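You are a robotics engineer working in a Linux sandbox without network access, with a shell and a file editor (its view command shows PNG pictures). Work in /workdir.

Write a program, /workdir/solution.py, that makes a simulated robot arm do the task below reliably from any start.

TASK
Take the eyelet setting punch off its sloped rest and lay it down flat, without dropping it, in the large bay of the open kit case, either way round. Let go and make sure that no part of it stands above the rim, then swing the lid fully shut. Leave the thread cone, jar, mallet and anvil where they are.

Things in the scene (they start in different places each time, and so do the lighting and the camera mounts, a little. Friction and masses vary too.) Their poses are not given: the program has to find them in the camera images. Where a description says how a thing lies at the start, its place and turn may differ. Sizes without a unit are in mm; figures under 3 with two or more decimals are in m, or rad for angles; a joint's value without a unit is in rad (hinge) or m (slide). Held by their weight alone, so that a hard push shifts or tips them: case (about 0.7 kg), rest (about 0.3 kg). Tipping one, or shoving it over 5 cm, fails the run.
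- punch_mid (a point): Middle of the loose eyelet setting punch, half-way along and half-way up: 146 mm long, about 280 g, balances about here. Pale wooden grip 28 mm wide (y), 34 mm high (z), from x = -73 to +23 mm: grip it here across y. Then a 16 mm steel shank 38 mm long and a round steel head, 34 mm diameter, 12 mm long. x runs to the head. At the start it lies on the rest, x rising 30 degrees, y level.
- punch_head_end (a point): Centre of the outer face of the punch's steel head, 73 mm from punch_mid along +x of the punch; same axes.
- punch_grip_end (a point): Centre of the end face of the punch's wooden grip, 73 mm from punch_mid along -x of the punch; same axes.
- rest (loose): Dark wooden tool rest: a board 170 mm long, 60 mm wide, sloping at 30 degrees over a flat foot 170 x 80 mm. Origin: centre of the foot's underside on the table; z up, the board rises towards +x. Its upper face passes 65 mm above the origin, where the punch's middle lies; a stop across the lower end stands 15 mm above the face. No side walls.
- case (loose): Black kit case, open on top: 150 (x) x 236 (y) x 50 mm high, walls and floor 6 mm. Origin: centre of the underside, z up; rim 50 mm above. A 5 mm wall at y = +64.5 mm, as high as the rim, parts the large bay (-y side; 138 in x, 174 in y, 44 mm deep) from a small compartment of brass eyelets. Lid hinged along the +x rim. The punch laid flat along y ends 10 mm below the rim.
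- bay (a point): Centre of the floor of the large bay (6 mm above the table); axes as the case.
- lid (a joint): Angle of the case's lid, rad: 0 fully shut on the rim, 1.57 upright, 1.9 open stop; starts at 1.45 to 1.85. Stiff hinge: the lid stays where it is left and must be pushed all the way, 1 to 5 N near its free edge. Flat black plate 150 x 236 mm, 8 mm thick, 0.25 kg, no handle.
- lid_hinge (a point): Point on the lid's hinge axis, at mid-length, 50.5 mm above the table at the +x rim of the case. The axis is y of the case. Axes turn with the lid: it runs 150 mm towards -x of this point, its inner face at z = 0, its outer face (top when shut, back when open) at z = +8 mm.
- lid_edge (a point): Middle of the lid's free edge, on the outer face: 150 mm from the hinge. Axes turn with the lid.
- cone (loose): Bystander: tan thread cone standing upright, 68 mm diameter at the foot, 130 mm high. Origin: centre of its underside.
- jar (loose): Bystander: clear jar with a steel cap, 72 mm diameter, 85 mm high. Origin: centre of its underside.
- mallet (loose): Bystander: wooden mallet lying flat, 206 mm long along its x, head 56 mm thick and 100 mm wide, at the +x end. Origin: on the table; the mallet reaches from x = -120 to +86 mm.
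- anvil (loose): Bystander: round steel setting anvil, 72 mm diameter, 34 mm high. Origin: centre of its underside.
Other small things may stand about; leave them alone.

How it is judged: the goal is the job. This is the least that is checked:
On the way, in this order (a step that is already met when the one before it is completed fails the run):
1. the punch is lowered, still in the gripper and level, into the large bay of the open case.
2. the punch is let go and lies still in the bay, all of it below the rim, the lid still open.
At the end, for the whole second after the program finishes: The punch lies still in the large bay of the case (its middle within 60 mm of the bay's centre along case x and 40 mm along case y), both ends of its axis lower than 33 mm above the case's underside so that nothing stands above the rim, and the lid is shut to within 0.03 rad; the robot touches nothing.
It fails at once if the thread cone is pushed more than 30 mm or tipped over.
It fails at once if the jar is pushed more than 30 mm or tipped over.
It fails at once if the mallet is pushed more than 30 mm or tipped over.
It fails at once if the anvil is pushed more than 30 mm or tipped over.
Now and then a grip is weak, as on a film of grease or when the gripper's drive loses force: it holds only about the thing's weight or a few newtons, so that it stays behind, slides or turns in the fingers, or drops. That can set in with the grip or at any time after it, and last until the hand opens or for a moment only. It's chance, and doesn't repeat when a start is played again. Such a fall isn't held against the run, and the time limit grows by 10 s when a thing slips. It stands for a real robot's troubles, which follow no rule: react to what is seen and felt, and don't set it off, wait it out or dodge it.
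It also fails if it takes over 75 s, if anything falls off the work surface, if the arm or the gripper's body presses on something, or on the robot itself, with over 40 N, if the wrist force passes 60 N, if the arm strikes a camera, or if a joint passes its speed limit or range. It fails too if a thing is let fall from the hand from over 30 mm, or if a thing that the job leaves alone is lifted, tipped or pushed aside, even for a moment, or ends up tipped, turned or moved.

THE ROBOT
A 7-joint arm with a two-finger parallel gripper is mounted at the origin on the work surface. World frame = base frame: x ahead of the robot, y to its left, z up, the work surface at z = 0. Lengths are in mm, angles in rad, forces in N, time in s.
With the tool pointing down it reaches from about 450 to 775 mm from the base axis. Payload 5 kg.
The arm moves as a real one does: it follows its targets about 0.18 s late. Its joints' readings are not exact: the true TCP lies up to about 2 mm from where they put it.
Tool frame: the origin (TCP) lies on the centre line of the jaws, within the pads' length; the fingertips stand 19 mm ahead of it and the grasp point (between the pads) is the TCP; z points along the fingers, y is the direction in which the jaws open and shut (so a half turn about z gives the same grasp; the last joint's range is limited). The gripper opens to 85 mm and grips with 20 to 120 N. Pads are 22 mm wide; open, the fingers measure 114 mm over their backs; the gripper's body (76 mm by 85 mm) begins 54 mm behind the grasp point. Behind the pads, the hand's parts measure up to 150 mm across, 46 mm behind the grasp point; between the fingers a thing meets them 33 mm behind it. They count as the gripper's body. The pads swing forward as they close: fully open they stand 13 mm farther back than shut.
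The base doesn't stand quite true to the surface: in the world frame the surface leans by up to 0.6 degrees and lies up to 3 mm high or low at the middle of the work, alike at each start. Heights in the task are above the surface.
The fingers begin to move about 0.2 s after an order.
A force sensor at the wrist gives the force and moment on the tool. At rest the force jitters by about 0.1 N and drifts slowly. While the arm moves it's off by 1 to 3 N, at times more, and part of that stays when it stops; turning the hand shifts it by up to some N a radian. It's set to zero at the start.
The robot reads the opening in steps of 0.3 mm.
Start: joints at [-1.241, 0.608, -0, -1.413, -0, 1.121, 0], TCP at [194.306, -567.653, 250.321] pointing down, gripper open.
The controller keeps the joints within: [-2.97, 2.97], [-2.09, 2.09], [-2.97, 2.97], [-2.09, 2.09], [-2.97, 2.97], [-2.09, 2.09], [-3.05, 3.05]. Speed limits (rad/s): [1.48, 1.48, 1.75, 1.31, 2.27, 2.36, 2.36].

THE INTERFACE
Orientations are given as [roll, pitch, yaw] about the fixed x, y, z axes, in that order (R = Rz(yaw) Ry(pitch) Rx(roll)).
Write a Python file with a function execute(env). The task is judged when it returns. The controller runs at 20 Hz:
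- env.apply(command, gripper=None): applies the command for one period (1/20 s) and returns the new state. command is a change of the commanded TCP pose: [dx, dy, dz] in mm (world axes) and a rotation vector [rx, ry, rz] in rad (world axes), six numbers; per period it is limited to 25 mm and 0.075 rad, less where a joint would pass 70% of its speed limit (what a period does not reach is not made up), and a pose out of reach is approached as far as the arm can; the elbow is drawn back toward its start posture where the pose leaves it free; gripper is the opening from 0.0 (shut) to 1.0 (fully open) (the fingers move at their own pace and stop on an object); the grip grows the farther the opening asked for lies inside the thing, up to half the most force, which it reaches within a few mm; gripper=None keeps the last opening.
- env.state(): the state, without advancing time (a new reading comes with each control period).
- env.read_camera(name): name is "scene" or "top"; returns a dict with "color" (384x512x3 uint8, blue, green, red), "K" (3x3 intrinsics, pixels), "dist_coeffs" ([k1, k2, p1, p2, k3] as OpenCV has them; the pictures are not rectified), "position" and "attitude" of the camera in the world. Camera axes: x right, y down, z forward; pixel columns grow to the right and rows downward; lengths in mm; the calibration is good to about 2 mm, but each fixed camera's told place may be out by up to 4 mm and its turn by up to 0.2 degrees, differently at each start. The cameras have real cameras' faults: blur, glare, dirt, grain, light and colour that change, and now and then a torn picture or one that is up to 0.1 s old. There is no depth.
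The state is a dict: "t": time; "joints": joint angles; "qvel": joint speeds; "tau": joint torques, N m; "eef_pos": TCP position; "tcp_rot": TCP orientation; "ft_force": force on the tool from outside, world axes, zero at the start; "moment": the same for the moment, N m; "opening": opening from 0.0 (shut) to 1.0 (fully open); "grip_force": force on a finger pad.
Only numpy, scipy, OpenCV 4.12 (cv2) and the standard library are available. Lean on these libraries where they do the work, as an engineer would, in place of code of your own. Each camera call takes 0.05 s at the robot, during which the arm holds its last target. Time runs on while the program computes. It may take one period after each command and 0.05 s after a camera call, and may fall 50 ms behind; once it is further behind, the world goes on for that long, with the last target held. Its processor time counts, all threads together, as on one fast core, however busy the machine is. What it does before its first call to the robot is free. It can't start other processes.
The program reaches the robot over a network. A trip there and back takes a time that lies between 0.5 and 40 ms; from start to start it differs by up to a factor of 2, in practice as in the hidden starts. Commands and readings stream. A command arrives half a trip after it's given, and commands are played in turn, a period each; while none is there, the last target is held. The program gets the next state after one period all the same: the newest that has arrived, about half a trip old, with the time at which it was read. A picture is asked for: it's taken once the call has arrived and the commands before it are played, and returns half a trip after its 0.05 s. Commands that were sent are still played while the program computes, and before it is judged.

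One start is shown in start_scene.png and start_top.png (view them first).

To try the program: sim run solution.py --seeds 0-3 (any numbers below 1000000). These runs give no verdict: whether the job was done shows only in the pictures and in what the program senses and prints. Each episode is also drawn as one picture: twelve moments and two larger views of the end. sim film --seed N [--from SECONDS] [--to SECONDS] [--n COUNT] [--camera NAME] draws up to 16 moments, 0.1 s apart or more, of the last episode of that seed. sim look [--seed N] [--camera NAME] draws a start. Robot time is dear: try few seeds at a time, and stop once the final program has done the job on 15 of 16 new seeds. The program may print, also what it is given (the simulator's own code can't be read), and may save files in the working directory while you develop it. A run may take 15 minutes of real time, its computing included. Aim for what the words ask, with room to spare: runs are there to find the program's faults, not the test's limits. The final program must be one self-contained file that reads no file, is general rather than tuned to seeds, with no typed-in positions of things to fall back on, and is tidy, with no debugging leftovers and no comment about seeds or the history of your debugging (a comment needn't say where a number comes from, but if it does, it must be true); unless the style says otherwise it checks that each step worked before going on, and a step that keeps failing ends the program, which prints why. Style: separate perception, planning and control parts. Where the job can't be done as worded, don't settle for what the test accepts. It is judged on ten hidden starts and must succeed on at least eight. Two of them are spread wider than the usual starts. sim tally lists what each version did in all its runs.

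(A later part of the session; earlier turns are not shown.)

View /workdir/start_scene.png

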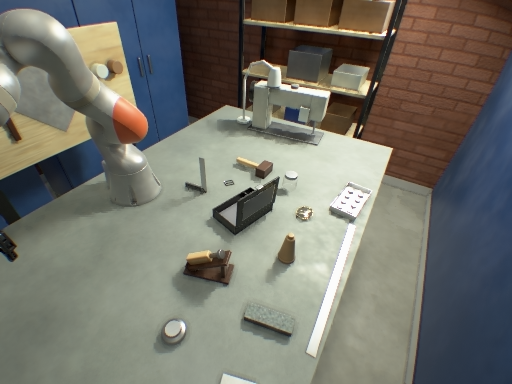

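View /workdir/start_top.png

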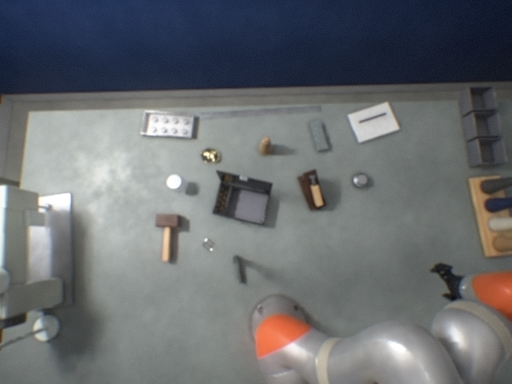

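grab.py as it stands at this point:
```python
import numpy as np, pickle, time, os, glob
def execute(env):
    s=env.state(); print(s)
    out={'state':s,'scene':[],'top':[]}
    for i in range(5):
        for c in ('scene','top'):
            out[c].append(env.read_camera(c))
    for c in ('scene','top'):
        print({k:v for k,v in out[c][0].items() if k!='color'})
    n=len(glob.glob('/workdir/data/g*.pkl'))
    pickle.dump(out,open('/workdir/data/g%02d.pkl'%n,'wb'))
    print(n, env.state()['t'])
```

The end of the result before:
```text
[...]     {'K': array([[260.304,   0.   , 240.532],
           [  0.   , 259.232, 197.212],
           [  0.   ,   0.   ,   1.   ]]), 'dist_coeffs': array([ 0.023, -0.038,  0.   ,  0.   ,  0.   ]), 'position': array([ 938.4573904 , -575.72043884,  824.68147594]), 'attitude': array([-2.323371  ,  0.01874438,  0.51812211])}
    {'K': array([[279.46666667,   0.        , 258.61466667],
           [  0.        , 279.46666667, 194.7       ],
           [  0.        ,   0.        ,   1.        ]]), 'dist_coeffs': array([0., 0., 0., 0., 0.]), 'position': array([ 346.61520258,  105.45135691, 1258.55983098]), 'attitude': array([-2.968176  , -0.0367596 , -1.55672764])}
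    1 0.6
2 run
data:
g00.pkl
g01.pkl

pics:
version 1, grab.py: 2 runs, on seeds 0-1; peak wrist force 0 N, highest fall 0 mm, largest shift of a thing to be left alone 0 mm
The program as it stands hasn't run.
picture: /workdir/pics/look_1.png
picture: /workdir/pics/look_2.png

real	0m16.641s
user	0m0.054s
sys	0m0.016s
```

```bash
cd /workdir; sed -i 's/; print(s)//; /print({k:v/d' grab.py; python3 - <<'E'
s=open('grab.py').read().replace("    for c in ('scene','top'):\n    n=","    n=")
open('grab.py','w').write(s)
E
sim run grab.py --seeds 2-13 | grep -v peaks | tr '\n' ' '; cat > view.py <<'E'
import pickle,numpy as np,cv2,glob
from scipy.spatial.transform import Rotation as R
def proj(c,P):
    Rm=R.from_euler('xyz',c['attitude']).as_matrix()
    rv=cv2.Rodrigues(Rm.T)[0]; t=-Rm.T@c['position']
    return cv2.projectPoints(np.asarray(P,float).reshape(-1,3),rv,t,c['K'],c['dist_coeffs'])[0].reshape(-1,2)
fs=sorted(glob.glob('data/g*.pkl'))
for cam in ('scene','top'):
    ims=[]
    for f in fs:
        d=pickle.load(open(f,'rb'))
        im=np.median([x['color'] for x in d[cam]],0).astype(np.uint8)
        u,v=proj(d[cam][0],[600,0,0])[0].astype(int)
        ims.append(cv2.resize(im[max(v-75,0):max(v-75,0)+160,u-120:u+120],None,fx=3,fy=3,interpolation=cv2.INTER_CUBIC))
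    for k in range(0,12,6):
        cv2.imwrite(f'pics/m_{cam}{k}.png',np.vstack([np.hstack(ims[k+i:k+i+2]) for i in (0,2,4)]))
E
python3 view.py
```

View /workdir/pics/m_scene0.png

View /workdir/pics/m_top0.png

```text
seed 2: ran (1.93 s)   printed:     2 0.625 seed 3: ran (1.95 s)   printed:     4 0.6417 seed 4: ran (1.9 s)   printed:     5 0.6 seed 5: ran (1.93 s)   printed:     3 0.625 seed 6: ran (1.96 s)   printed:     8 0.65 seed 7: ran (1.92 s)   printed:     9 0.625 seed 8: ran (1.93 s)   printed:     7 0.625 seed 9: ran (1.9 s)   printed:     6 0.6 seed 10: ran (1.94 s)   printed:     10 0.6333 seed 11: ran (1.91 s)   printed:     11 0.6083 seed 12: ran (1.92 s)   printed:     12 0.6167 seed 13: ran (1.93 s)   printed:     13 0.625 12 run
```

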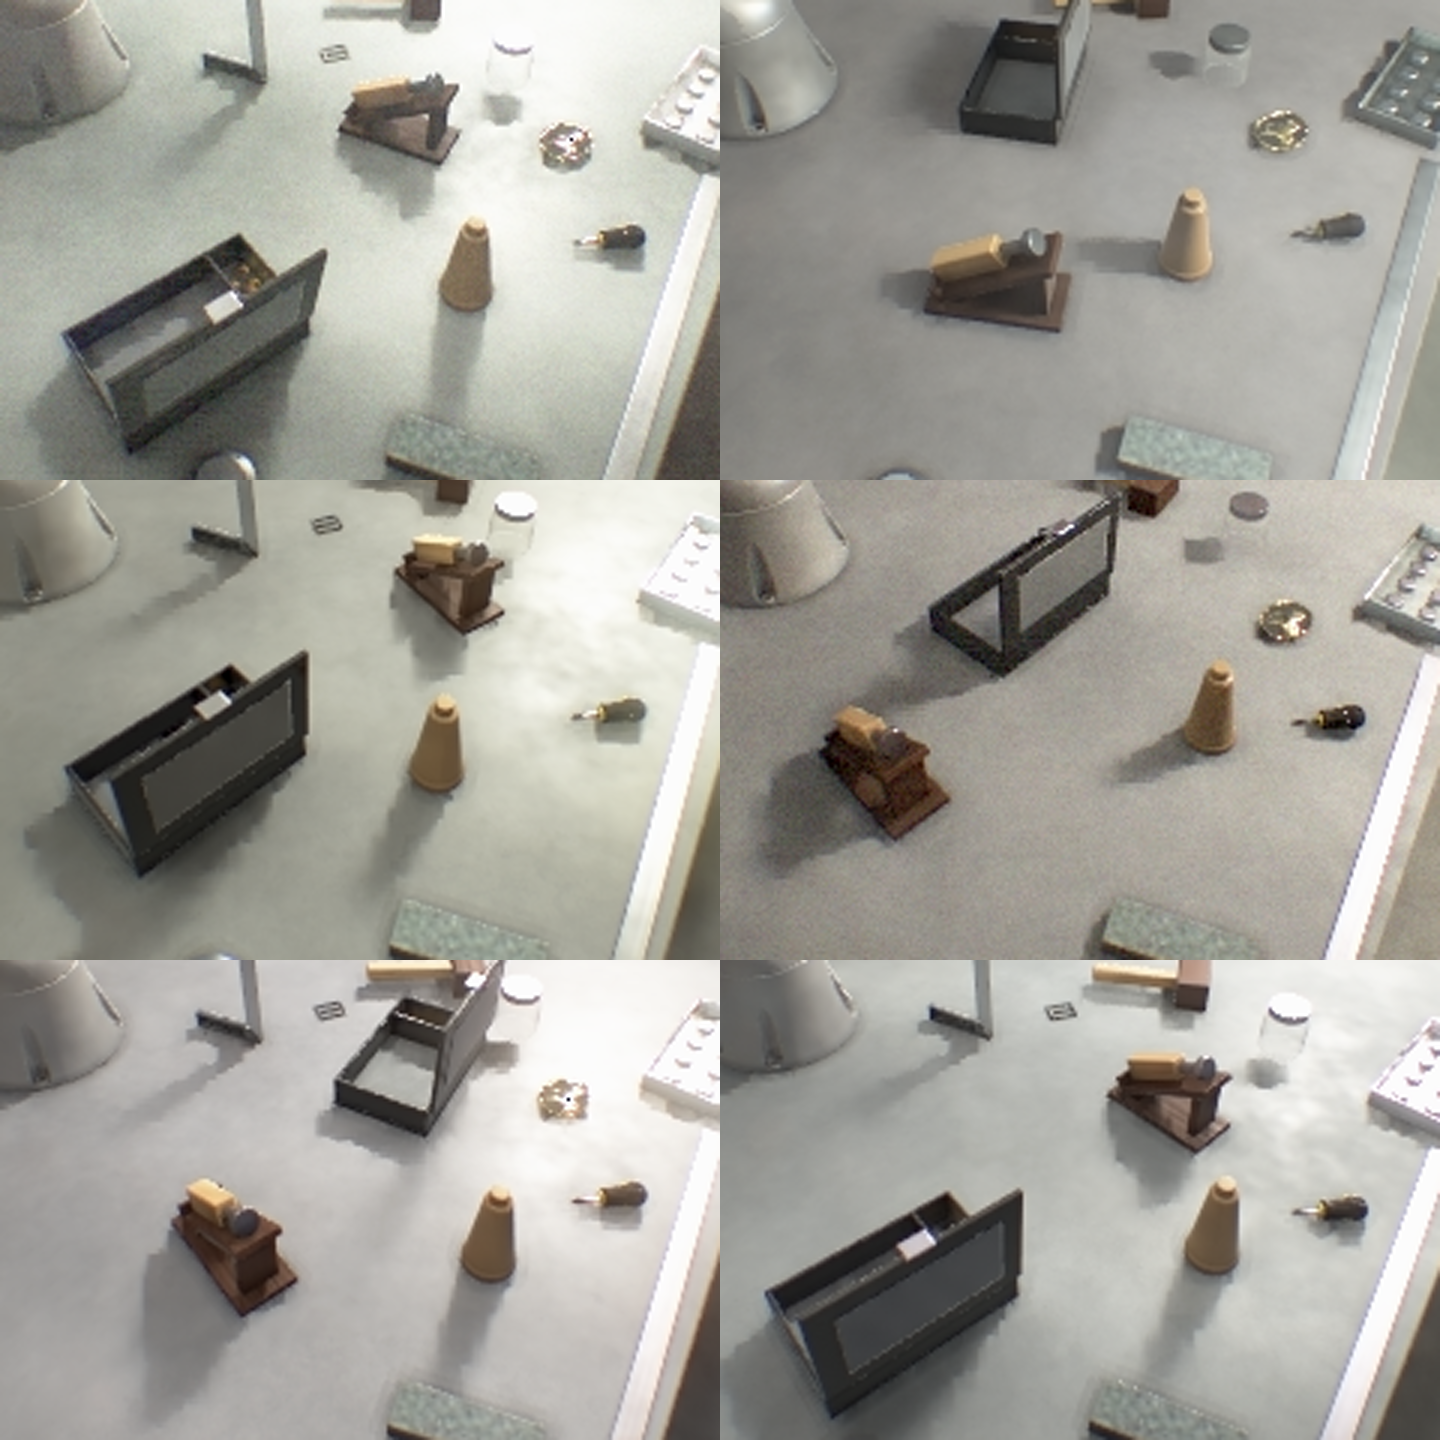

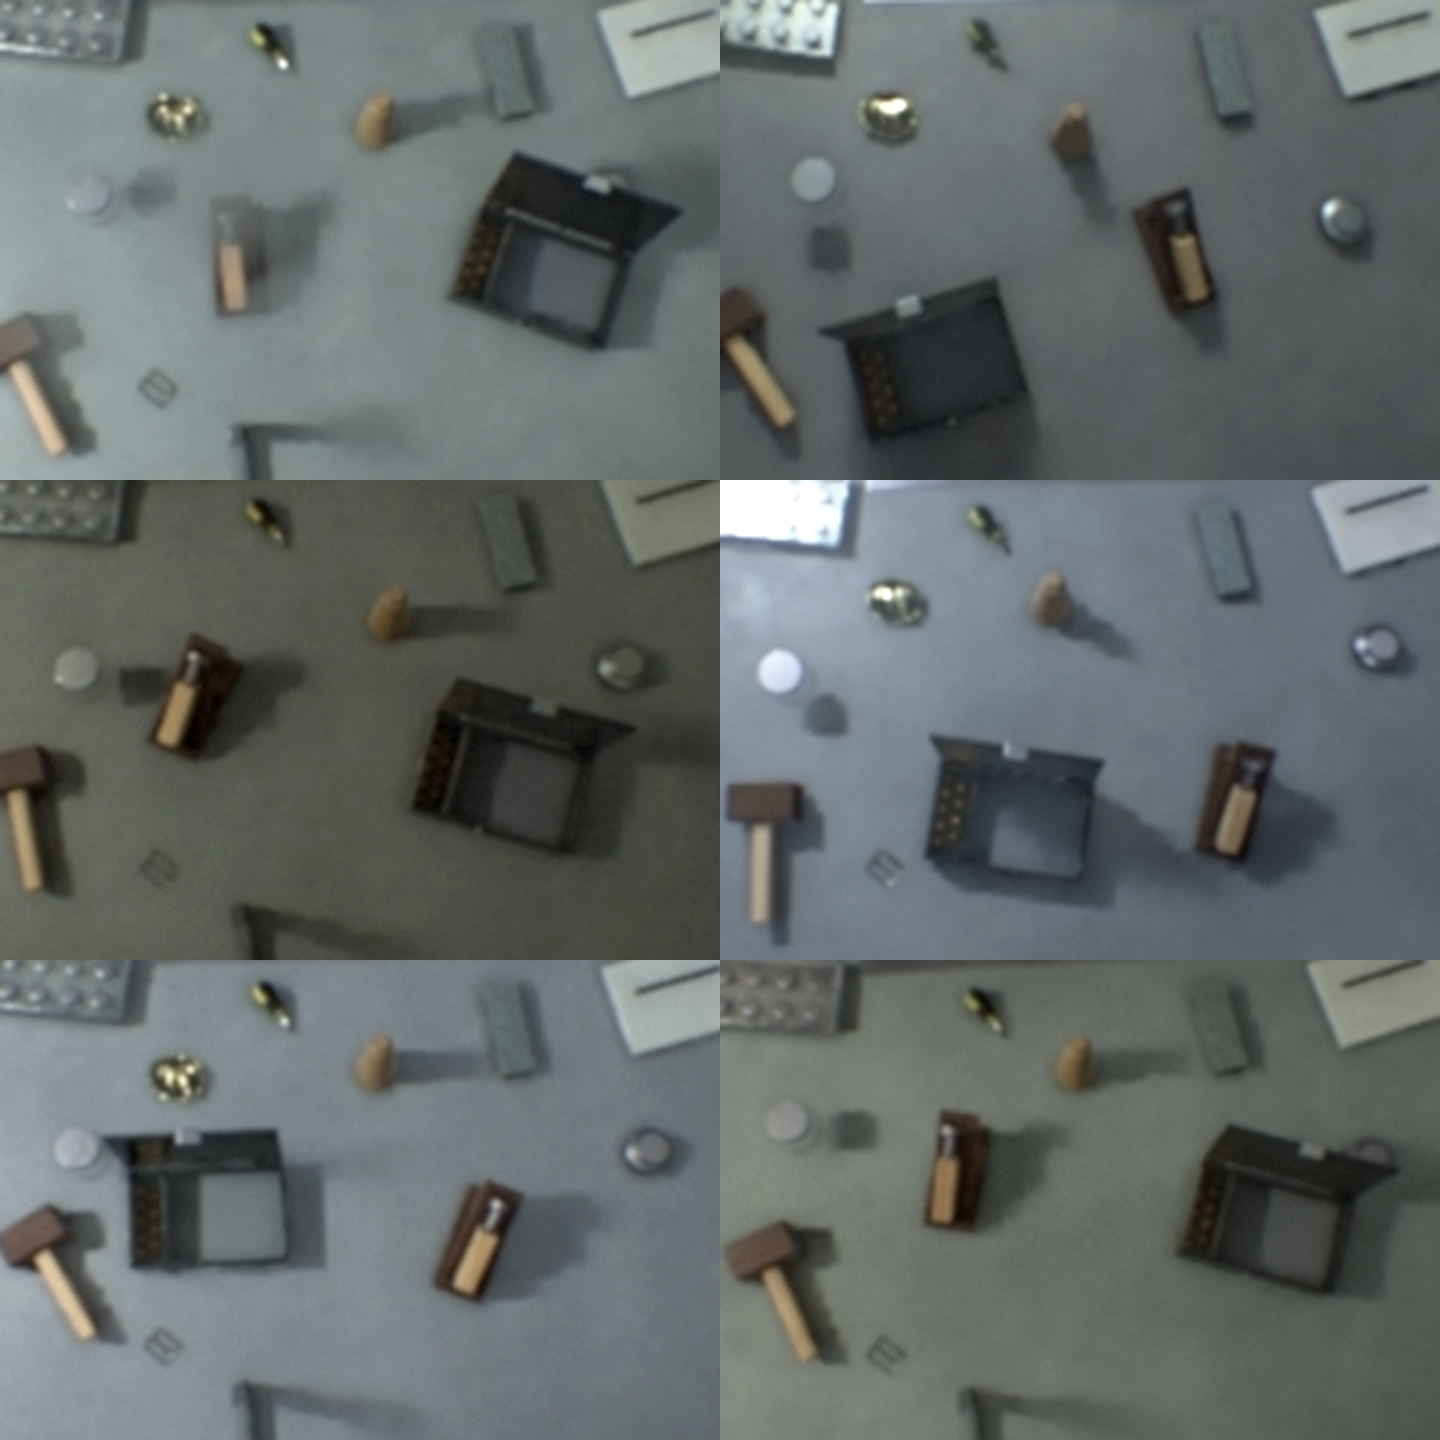

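View /workdir/pics/m_scene6.png

View /workdir/pics/m_top6.png

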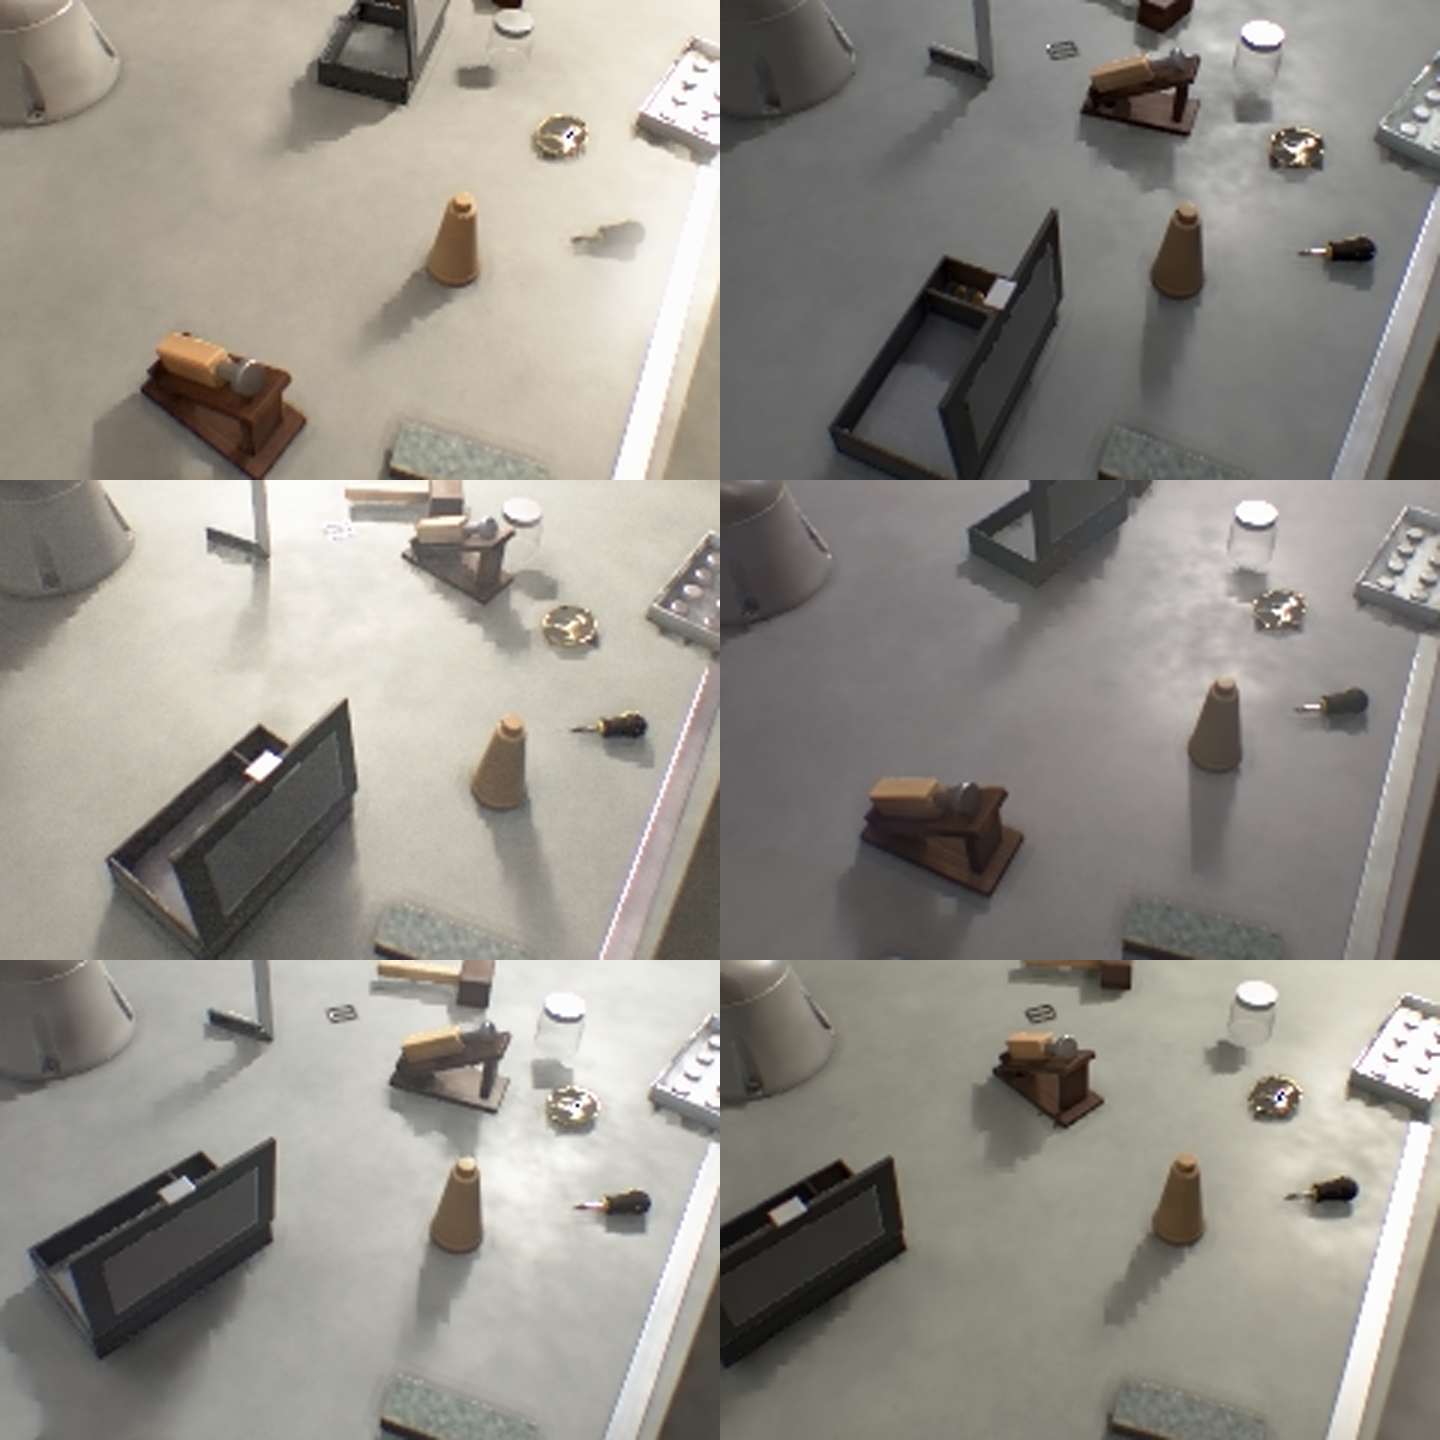

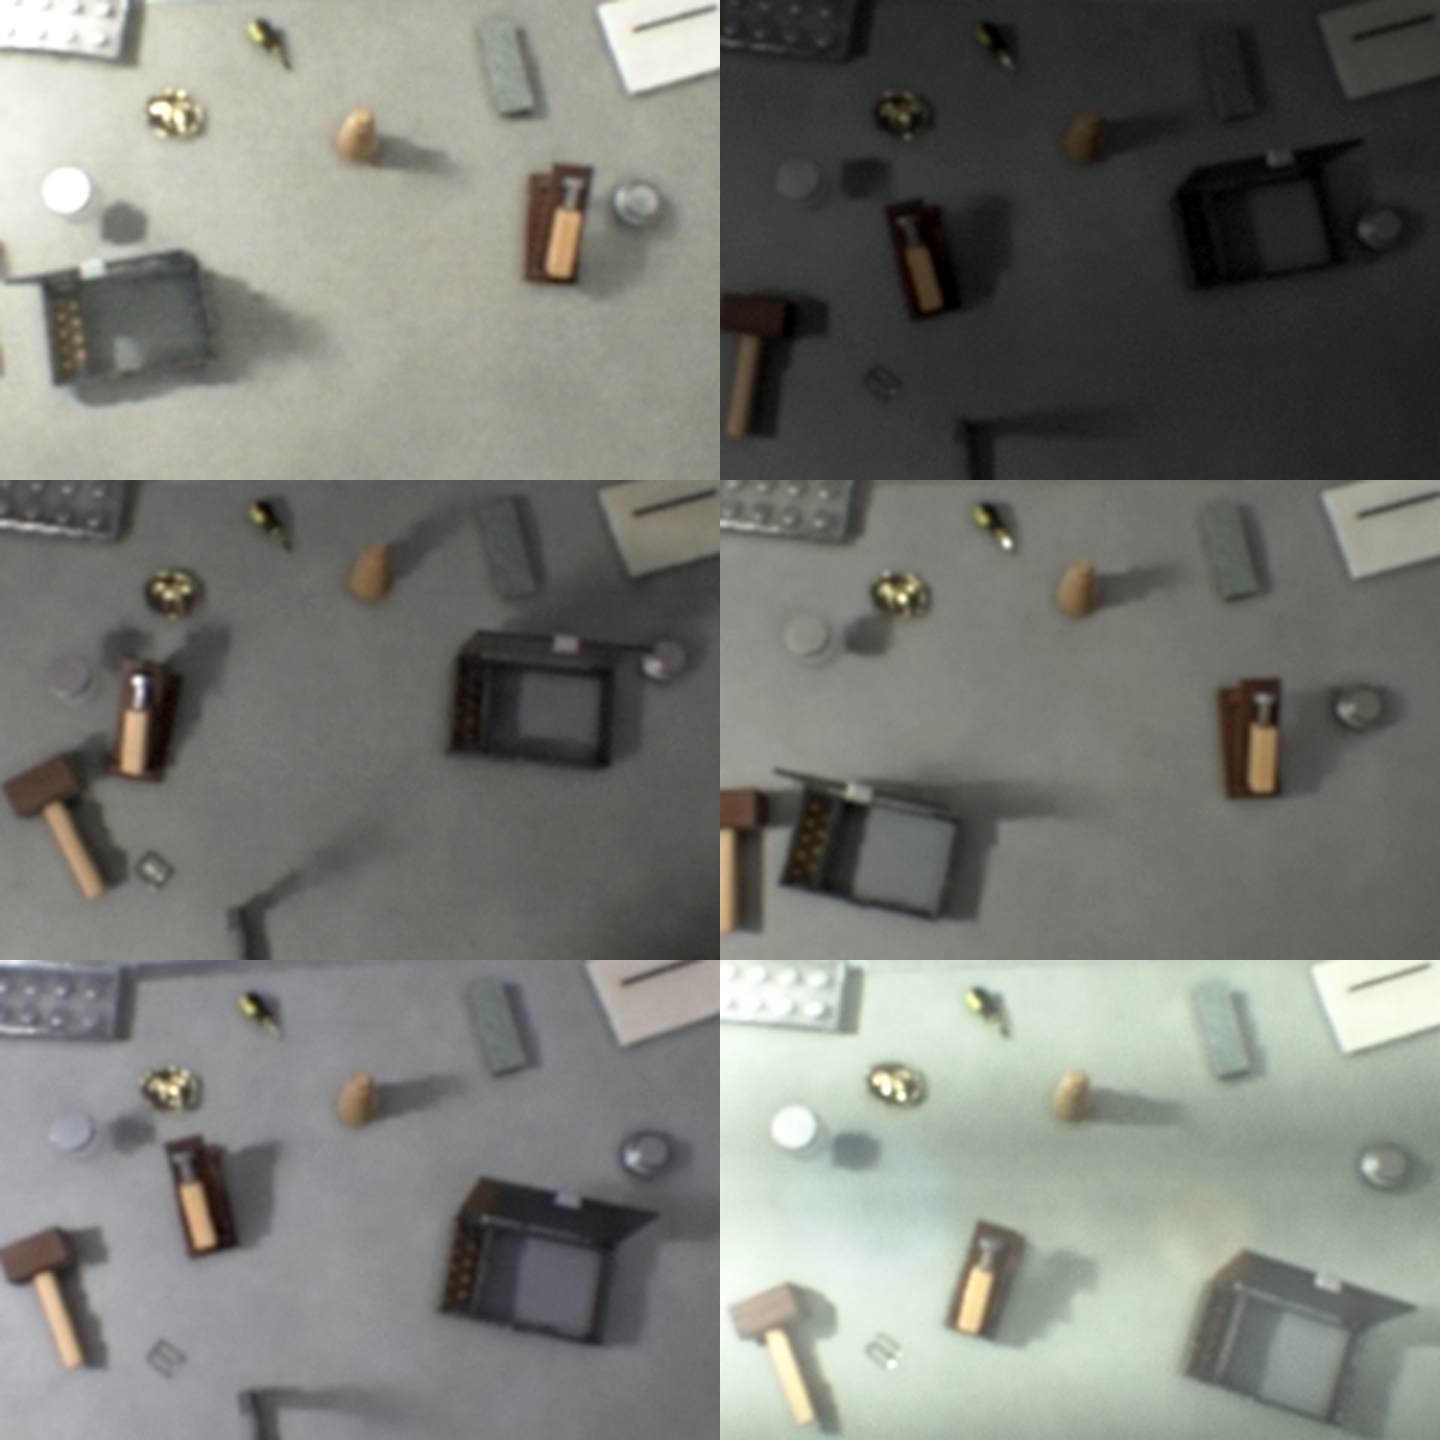

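```bash
cd /workdir; cat > head.py <<'E'
"""Lay the eyelet punch in the large bay of the kit case and shut the lid.

Three parts: perception (solid models fitted to the edges in both cameras), planning (tool
poses and paths, pure geometry) and control (streamed moves, guarded by force and grip).
Units: mm, rad, N, s.
"""
from dataclasses import dataclass

import cv2
import numpy as np
from scipy import ndimage
from scipy.optimize import least_squares
from scipy.spatial.transform import Rotation

cv2.setNumThreads(1)


class StepFailed(Exception):
    """A step of the job keeps failing; the message says why."""


def frame(position=(0, 0, 0), roll=0.0, pitch=0.0, yaw=0.0):
    """Homogeneous transform with the rotation Rz(yaw) Ry(pitch) Rx(roll)."""
    pose = np.eye(4)
    pose[:3, :3] = Rotation.from_euler("xyz", [roll, pitch, yaw]).as_matrix()
    pose[:3, 3] = position
    return pose


def carry(pose, points):
    """Points given in the frame `pose`, expressed in its parent frame."""
    return np.asarray(points, float) @ pose[:3, :3].T + pose[:3, 3]


def heading(pose):
    """Direction of a frame's x axis, seen from above."""
    return np.arctan2(pose[1, 0], pose[0, 0])


def wrap(angle):
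    return (angle + np.pi) % (2 * np.pi) - np.pi

E
cat > percep.py <<'E'

# ======================================================================================
# Perception
# ======================================================================================

# A material's rough look against the table: (brightness, yellowness). NaN: not predictable.
TABLE, BLACK, LINING, DARK_WOOD, PALE_WOOD, STEEL, UNKNOWN = range(7)
LOOKS = np.array([[1.0, 0.0], [0.3, 0.0], [0.6, 0.0], [0.35, 0.12], [1.15, 0.75], [0.85, 0.0],
                  [np.nan, np.nan]])
WORK_RADII = (330.0, 860.0)  # things are sought this far from the base axis
CAMERA_SLACK = 0.8           # px by which a camera's told pose may shift the picture


class View:
    """One camera: a pinhole model, and brightness and yellowness relative to the table."""

    def __init__(self, shots):
        shot = shots[0]
        self.K = np.asarray(shot["K"], float)
        self.pose = frame(shot["position"], *shot["attitude"])
        self.eye = self.pose[:3, 3]
        picture = np.median([s["color"] for s in shots], axis=0).astype(np.float32)
        picture = cv2.undistort(picture, self.K, np.asarray(shot["dist_coeffs"], float))
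        small = cv2.resize(picture, None, fx=0.25, fy=0.25, interpolation=cv2.INTER_AREA)
        table = cv2.GaussianBlur(cv2.medianBlur(small.astype(np.uint8), 31).astype(np.float32), (0, 0), 3)
        blue, green, red = cv2.split(picture / (cv2.resize(table, picture.shape[1::-1]) + 2.0))
        self.features = cv2.merge([(blue + green + red) / 3, 1.5 * (0.6 * red + 0.4 * green - blue)])
        self.fine, self.coarse = self._gradients(0.6), self._gradients(1.8)

    def _gradients(self, blur):
        smooth = cv2.GaussianBlur(self.features, (0, 0), blur)
        gain = np.hypot(blur, 1.0) * 2.5 / 8  # a unit step gives a response of about 1
        return np.dstack([cv2.Sobel(smooth, -1, 1, 0), cv2.Sobel(smooth, -1, 0, 1)]) * np.float32(gain)

    def project(self, points):
        pixels = (points - self.eye) @ self.pose[:3, :3] @ self.K.T
        return pixels[..., :2] / pixels[..., 2:]

    def rays(self, pixels):
        pixels = np.concatenate([pixels, np.ones_like(pixels[..., :1])], axis=-1)
        rays = pixels @ np.linalg.inv(self.K).T @ self.pose[:3, :3].T
        return rays / np.linalg.norm(rays, axis=-1, keepdims=True)

    def slide_to_height(self, point, height):
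        """The point at `height` that falls on the same pixel as `point`."""
        return self.eye + (point - self.eye) * (height - self.eye[2]) / (point[2] - self.eye[2])


def sample(image, pixels):
    pixels = pixels.astype(np.float32)
    return cv2.remap(image, pixels[..., 0], pixels[..., 1], cv2.INTER_LINEAR)


class Solid:
    """A convex prism along x: its face planes, and points spaced along its edges."""

    def __init__(self, x_range, section, material, spacing):
        self.material = material
        section = np.asarray(section, float)
        sides = np.roll(section, -1, axis=0) - section
        outward = np.c_[sides[:, 1], -sides[:, 0]] / np.linalg.norm(sides, axis=1, keepdims=True)
        self.normals = np.vstack([np.c_[np.zeros(len(section)), outward], [-1, 0, 0], [1, 0, 0]])
        self.offsets = np.r_[np.sum(outward * section, axis=1), -x_range[0], x_range[1]]
        near, far = (np.c_[np.full(len(section), x), section] for x in x_range)
        starts = np.vstack([near, far, near])
        ends = np.vstack([np.roll(near, -1, axis=0), np.roll(far, -1, axis=0), far])
        points, tangents = [], []
        for start, step in zip(starts, ends - starts):
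            length = np.linalg.norm(step)
            count = int(round(length / spacing))
            points += [start + step * (i + 0.5) / count for i in range(count)]
            tangents += [step / length] * count
        self.points, self.tangents = np.reshape(points, (-1, 3)), np.reshape(tangents, (-1, 3))

    def depth(self, pose, eye, rays):
        """Distance along each ray to the solid; infinite where it misses."""
        normals = self.normals @ pose[:3, :3].T
        closing = normals @ rays.T + 1e-12
        reach = (self.offsets - normals @ (eye - pose[:3, 3]))[:, None] / closing
        enter = np.where(closing < 0, reach, -np.inf).max(axis=0)
        leave = np.where(closing > 0, reach, np.inf).min(axis=0)
        return np.where(enter < leave, enter, np.inf)


def box(x, y, z, material, spacing=12.0):
    return Solid(x, [(y[0], z[0]), (y[1], z[0]), (y[1], z[1]), (y[0], z[1])], material, spacing)


def rod(x, radius, material, spacing=12.0):
    turn = np.arange(10) * np.pi / 5
    return Solid(x, radius * np.c_[np.cos(turn), np.sin(turn)], material, spacing)


RIM_HEIGHT, FLOOR_HEIGHT = 50.0, 6.0
HINGE = np.array([75.0, 0.0, 50.5])
LID_LENGTH, LID_THICKNESS = 150.0, 8.0
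BAY_X, BAY_Y = (-69.0, 69.0), (-112.0, 62.0)
PUNCH_HALF_LENGTH, PUNCH_HALF_HEIGHT = 73.0, 17.0
GRIP_CENTRE = -25.0  # middle of the wooden grip along the punch
REST_SLOPE = np.radians(30)
BOARD = frame((0, 0, 65), pitch=-REST_SLOPE)

CASE_SOLIDS = [box((-75, -69), (-118, 118), (0, 50), BLACK), box((69, 75), (-118, 118), (0, 50), BLACK),
               box((-75, 75), (-118, -112), (0, 50), BLACK), box((-75, 75), (112, 118), (0, 50), BLACK),
               box(BAY_X, (62, 67), (0, 50), BLACK), box(BAY_X, (67, 112), (0, 8), BLACK),
               box(BAY_X, BAY_Y, (0, FLOOR_HEIGHT), LINING)]
LID_SOLID = box((-LID_LENGTH, 0), (-118, 118), (0, LID_THICKNESS), BLACK)
PUNCH_SOLIDS = [box((-73, 23), (-14, 14), (-17, 17), PALE_WOOD, 6.0), rod((23, 61), 8, STEEL),
                rod((61, 73), 17, STEEL)]
FOOT_SOLID = box((-85, 85), (-40, 40), (0, 8), DARK_WOOD)
BOARD_SOLIDS = [box((-85, 85), (-30, 30), (-10, 0), DARK_WOOD), box((-85, -75), (-30, 30), (0, 15), DARK_WOOD)]
POST_SOLID = box((45, 72), (-30, 30), (8, 88), UNKNOWN)


def case_model(params):
    """params: x, y, z, yaw, lid angle."""
    pose = frame(params[:3], yaw=params[3])
    return [(solid, pose) for solid in CASE_SOLIDS] + [(LID_SOLID, pose @ frame(HINGE, pitch=params[4]))]


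def punch_model(params):
    """params: x, y, z, roll, pitch, yaw."""
    pose = frame(params[:3], *params[3:])
    return [(solid, pose) for solid in PUNCH_SOLIDS]


def punch_on_rest(params):
    """params: the rest's x, y, z and yaw, then the punch's shift along and across it and its turn."""
    return frame(params[:3], yaw=params[3]) @ BOARD @ frame((*params[4:6], PUNCH_HALF_HEIGHT), yaw=params[6])


def loaded_rest_model(params):
    rest, punch = frame(params[:3], yaw=params[3]), punch_on_rest(params)
    return ([(solid, punch) for solid in PUNCH_SOLIDS] + [(solid, rest @ BOARD) for solid in BOARD_SOLIDS]
            + [(FOOT_SOLID, rest), (POST_SOLID, rest)])


class Outline:
    """The points of a model at which a view should show a step from one material to another."""

    def __init__(self, view, parts, surroundings=()):
        self.view = view
        owner = np.concatenate([np.full(len(solid.points), i) for i, (solid, _) in enumerate(parts)])
        local = np.vstack([solid.points for solid, _ in parts])
        points = np.vstack([carry(pose, solid.points) for solid, pose in parts])
        tangents = np.vstack([solid.tangents @ pose[:3, :3].T for solid, pose in parts])
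        pixels = view.project(points)
        along = view.project(points + tangents) - pixels
        normals = along[:, ::-1] * [1, -1] / (np.linalg.norm(along, axis=1, keepdims=True) + 1e-9)

        scene = list(parts) + list(surroundings)
        rays = view.rays(np.vstack([pixels + 0.15 * normals, pixels - 0.15 * normals]))
        depths = np.array([solid.depth(pose, view.eye, rays) for solid, pose in scene])
        nearest = depths.min(axis=0)
        materials = np.array([solid.material for solid, _ in scene])[depths.argmin(axis=0)]
        ahead, behind = LOOKS[np.where(np.isfinite(nearest), materials, TABLE)].reshape(2, -1, 2)
        step = np.nan_to_num(ahead - behind)
        size = np.linalg.norm(step, axis=1)
        in_sight = nearest.reshape(2, -1).min(axis=0) > np.linalg.norm(points - view.eye, axis=1) - 4.0
        keep = in_sight & (size > 0.2)

        self.owner, self.local, self.points = owner[keep], local[keep], points[keep]
        self.pixels, self.normals, self.weights = pixels[keep], normals[keep], np.minimum(size[keep], 0.7)
        step = step[keep] / size[keep, None]
        self.filter = np.c_[step * self.normals[:, :1], step * self.normals[:, 1:]]

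    def response(self, gradients, pixels):
        """Strength of the expected step at pixels[trial, point]."""
        if not len(self.weights):
            return np.zeros(pixels.shape[:2])
        return np.einsum("tpc,pc->tp", sample(gradients, pixels), self.filter)

    def support(self, gradients, pixels):
        """Weighted count of the points that find their step, for each trial."""
        return np.tanh(self.response(gradients, pixels) / 0.25) @ self.weights

    def match(self, shift, reach):
        """For each point, the pixel of the strongest step along its normal, and a weight."""
        offsets = np.arange(-reach, reach + 0.01, 0.125)
        trials = self.pixels + shift + offsets[:, None, None] * self.normals
        response = self.response(self.view.fine, trials)
        response = ndimage.gaussian_filter1d(response, 3, axis=0, mode="nearest")
        best, index = response.argmax(axis=0), np.arange(len(self.pixels))
        peaked = (best > 0) & (best < len(offsets) - 1)
        return trials[best, index], peaked * self.weights * np.tanh(np.maximum(response[best, index], 0) / 0.25)

    def reproject(self, parts):
        poses = np.array([pose for _, pose in parts])[self.owner]
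        return self.view.project(np.einsum("pij,pj->pi", poses[:, :3, :3], self.local) + poses[:, :3, 3])


@dataclass
class Fit:
    params: np.ndarray
    support: float   # weighted count of outline points that lie on a step
    expected: float  # the same if all of them did

    @property
    def quality(self):
        return self.support / max(self.expected, 8.0)


def slide(views, model, params, span, surroundings=()):
    """Best place for a model within `span` of its present x and y."""
    steps = np.arange(-span, span + 0.1, 5.0)
    moves = np.stack(np.meshgrid(steps, steps, [0.0]), axis=-1).reshape(-1, 3)
    outlines = [Outline(view, model(params), surroundings) for view in views]
    support = sum(o.support(o.view.coarse, o.view.project(o.points + moves[:, None])) for o in outlines)
    moved = np.array(params, float)
    moved[:3] += moves[support.argmax()]
    return Fit(moved, support.max(), sum(o.weights.sum() for o in outlines))


def refine(views, model, params, prior, spread, surroundings=(), reaches=(3.5, 2.5, 2.0, 1.5)):
    """Pull a model's outline onto the pictures' edges; each picture may shift a little.

    `prior` and `spread` are the expected value and standard deviation of each parameter.
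    """
    count = len(params)
    state = np.r_[params, np.zeros(2 * len(views))]
    prior = np.r_[prior, np.zeros(2 * len(views))]
    spread = np.r_[spread, np.full(2 * len(views), CAMERA_SLACK)]

    def errors(state, outlines, targets):
        parts = model(state[:count])
        return [np.sum((o.reproject(parts) + shift - target) * o.normals, axis=1)
                for o, target, shift in zip(outlines, targets, state[count:].reshape(-1, 2))]

    for reach in reaches:
        outlines = [Outline(view, model(state[:count]), surroundings) for view in views]
        targets, weights = zip(*(o.match(shift, reach) for o, shift in zip(outlines, state[count:].reshape(-1, 2))))
        error = np.concatenate(errors(state, outlines, targets))
        gain = np.sqrt(np.concatenate(weights) / (1 + (error / (0.5 * reach)) ** 2))
        state = least_squares(
            lambda s: np.r_[gain * np.concatenate(errors(s, outlines, targets)), (s - prior) / spread],
            state, x_scale=spread, max_nfev=2).x
    outlines = [Outline(view, model(state[:count]), surroundings) for view in views]
    support = sum(o.support(o.view.fine, (o.pixels + shift)[None])[0]
                  for o, shift in zip(outlines, state[count:].reshape(-1, 2)))
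    return Fit(state[:count], support, sum(o.weights.sum() for o in outlines))


def find_patches(view, evidence, length, width, height, count):
    """Rectangles at `height` that stand out in the image `evidence`, as (centre, axis angle)."""
    cell = 6.0
    grid = np.stack(np.meshgrid(np.arange(0, 1000, cell), np.arange(-900, 900, cell), [height]), axis=-1)[:, :, 0]
    plan_view = sample(evidence, view.project(grid))
    margin = 22.0
    half = int((np.hypot(length, width) / 2 + margin) / cell)
    x, y = np.meshgrid(*[np.arange(-half, half + 1) * cell] * 2)
    angles = np.arange(18) * np.pi / 18
    scores = []
    for angle in angles:
        outside = np.maximum(np.abs(x * np.cos(angle) + y * np.sin(angle)) - length / 2,
                             np.abs(y * np.cos(angle) - x * np.sin(angle)) - width / 2)
        inner, ring = outside <= 0, (outside > 0) & (outside <= margin)
        scores.append(cv2.filter2D(plan_view, -1, inner / inner.sum() - ring / ring.sum()))
    radius = np.hypot(grid[..., 0], grid[..., 1])
    score = np.max(scores, axis=0) * (radius > WORK_RADII[0]) * (radius < WORK_RADII[1])
    peaks = np.argwhere((score == ndimage.maximum_filter(score, 15)) & (score > 0))
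    peaks = sorted(map(tuple, peaks), key=lambda peak: -score[peak])[:count]
    return [(grid[peak], angles[np.argmax([s[peak] for s in scores])]) for peak in peaks]


def best_of(fits, count=1):
    return sorted(fits, key=lambda fit: -fit.quality)[:count]


def refine_case(views, params, surroundings=()):
    prior = np.r_[params[:2], 0.0, params[3:]]
    return refine(views, case_model, params, prior, [50, 50, 2.5, 0.5, 0.5], surroundings)


def find_case(views):
    """The open case, anywhere in reach. views: (top, scene)."""
    top = views[0]
    darkness = np.clip(1 - top.features[..., 0], 0, 0.5)
    rough = [slide(views, case_model, [*centre[:2], 0, axis + side + turn, 1.65], 45)
             for centre, axis in find_patches(top, darkness, 250, 175, RIM_HEIGHT, 3)
             for side in (-np.pi / 2, np.pi / 2) for turn in np.arange(-3, 4) * 0.13]
    closer = [slide(views, case_model, fit.params + [0, 0, 0, turn, lid], 15)
              for fit in best_of(rough, 3) for turn in (-0.05, 0.05) for lid in (-0.18, -0.06, 0.06, 0.18)]
    return best_of([refine_case(views, fit.params) for fit in best_of(closer, 3)])[0]


def find_grips(top, height, count):
    return find_patches(top, np.clip(top.features[..., 1], 0, 1), 90, 32, height, count)


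def find_loaded_rest(views, surroundings):
    """The rest with the punch lying on it."""
    grip = carry(punch_on_rest(np.zeros(7)), (GRIP_CENTRE, 0, 0))
    rough = []
    for centre, axis in find_grips(views[0], grip[2], 5):
        for yaw in axis + np.array([-0.12, 0, 0.12, np.pi - 0.12, np.pi, np.pi + 0.12]):
            origin = centre - carry(frame(yaw=yaw), grip)
            rough.append(slide(views, loaded_rest_model, [*origin, yaw, 0, 0, 0], 15, surroundings))
    return best_of([refine(views, loaded_rest_model, fit.params, np.r_[fit.params[:2], 0, fit.params[3], 0, 0, 0],
                           [50, 50, 2.5, 0.5, 6, 6, 0.05], surroundings) for fit in best_of(rough, 2)])[0]
E
cat > off.py <<'E'
import pickle,glob,time,sys
exec(open('head.py').read()+open('percep.py').read())
np.set_printoptions(precision=2,suppress=True,linewidth=200)
def draw(v,shots,parts,sur=(),half=48,k=4):
    im=cv2.undistort(np.median([s['color'] for s in shots],0).astype(np.uint8),v.K,shots[0]['dist_coeffs'])
    o=Outline(v,parts,sur); c=(o.pixels.mean(0) if len(o.pixels) else v.project(parts[0][1][:3,3])).astype(int)
    im=cv2.copyMakeBorder(im,half,half,half,half,0)[c[1]:c[1]+2*half,c[0]:c[0]+2*half]
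    im=np.clip(im*(140/np.median(im)),0,255).astype(np.uint8)
    im=cv2.resize(im,None,fx=k,fy=k,interpolation=cv2.INTER_CUBIC)
    for p in (o.pixels-c+half+0.5)*k-0.5: cv2.circle(im,(int(round(p[0])),int(round(p[1]))),1,(0,255,0),-1)
    return im
if __name__=='__main__':
  rows=[]
  for f in sorted(glob.glob('data/g*.pkl')):
    d=pickle.load(open(f,'rb')); t=time.process_time()
    S=[d['top'][:3],d['scene'][:3]]
    V=[View(s) for s in S]; t1=time.process_time()
    c=find_case(V); t2=time.process_time()
    r=find_loaded_rest(V,case_model(c.params)); t3=time.process_time()
    print(f[-7:-4],c.params,'%.2f'%c.quality,r.params,'%.2f'%r.quality,'t %.2f %.2f %.2f'%(t1-t,t2-t1,t3-t2))
    rows.append(np.hstack([draw(v,s,case_model(c.params)) for v,s in zip(V,S)]+[draw(v,s,loaded_rest_model(r.params),half=32,k=6) for v,s in zip(V,S)]))
  for i in range(0,len(rows),4): cv2.imwrite(f'pics/fit{i//4}.png',np.vstack(rows[i:i+4]))
E
OMP_NUM_THREADS=1 python3 off.py
```

View /workdir/pics/fit0.png

```text
g00 [ 563.26 -273.35   -0.32    4.3     1.57] 0.35 [547.27 188.97   0.44   0.08   0.88   5.18  -0.01] 0.60 t 0.23 1.67 0.66
g01 [379.9  210.31  -2.15   0.31   1.57] 0.81 [ 560.22 -143.43   -1.93    0.35    1.54    2.85    0.01] 0.85 t 0.21 1.67 0.73
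g02 [618.87 211.55  -1.02   3.72   1.42] 0.25 [601.93 258.16   0.02   5.84  -6.1    1.95   0.03] 0.65 t 0.18 1.64 0.63
g03 [450.57  65.63  -1.38   1.43   1.45] 0.30 [ 448.13 -225.48   -0.65    6.04    1.21    3.17    0.  ] 0.87 t 0.15 1.61 0.68
g04 [569.02 172.74  -0.04   2.03   1.42] 0.33 [ 514.6  -171.8    -0.19    5.93   -0.86    0.09    0.  ] 0.80 t 0.17 1.60 0.66
g05 [584.18 162.18   0.73   4.54   1.55] 0.30 [619.4  194.67   0.11  -0.2   -2.04   4.36  -0.01] 0.76 t 0.15 1.51 0.55
g06 [441.32 346.83  -0.31   0.18   1.45] 0.76 [ 596.46 -290.52    0.1     6.21   -0.19    1.47    0.  ] 0.83 t 0.15 1.51 0.58
g07 [227.17 812.6    0.13  -1.39   1.82] 0.35 [539.16 245.78  -1.26   0.28  -0.2    1.49  -0.  ] 0.86 t 0.16 1.48 0.66
g08 [630.74 314.85  -0.05   4.27   1.51] 0.34 [566.53 325.79  -0.1   -0.15  -0.32  -2.46  -0.01] 0.77 t 0.18 1.62 0.55
g09 [377.28 455.96   0.03   3.11   1.5 ] 0.41 [ 550.6  -248.81    0.26    0.07   -0.48   -0.5     0.01] 0.75 t 0.16 1.68 0.69
g10 [172.65 808.25  -0.22   1.13   1.45] 0.31 [590.98 248.69  -0.59   0.19  -2.02   4.83  -0.01] 0.74 t 0.15 1.62 0.68
g11 [ 347.09 -303.72    0.07    4.31    1.59] 0.26 [452.3  149.12  -0.85   5.97   1.95   2.22   0.01] 0.78 t 0.14 1.77 0.71
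g12 [405.81 213.63  -3.27  -0.22   1.5 ] 0.81 [ 535.46 -288.07   -1.99    6.19   -0.88   -4.72   -0.01] 0.79 t 0.15 1.67 0.66
g13 [416.67 138.44  -2.04  -0.16   1.57] 0.84 [ 537.66 -286.66   -0.73    5.91   -0.5    -1.74    0.01] 0.83 t 0.15 1.58 0.63
```

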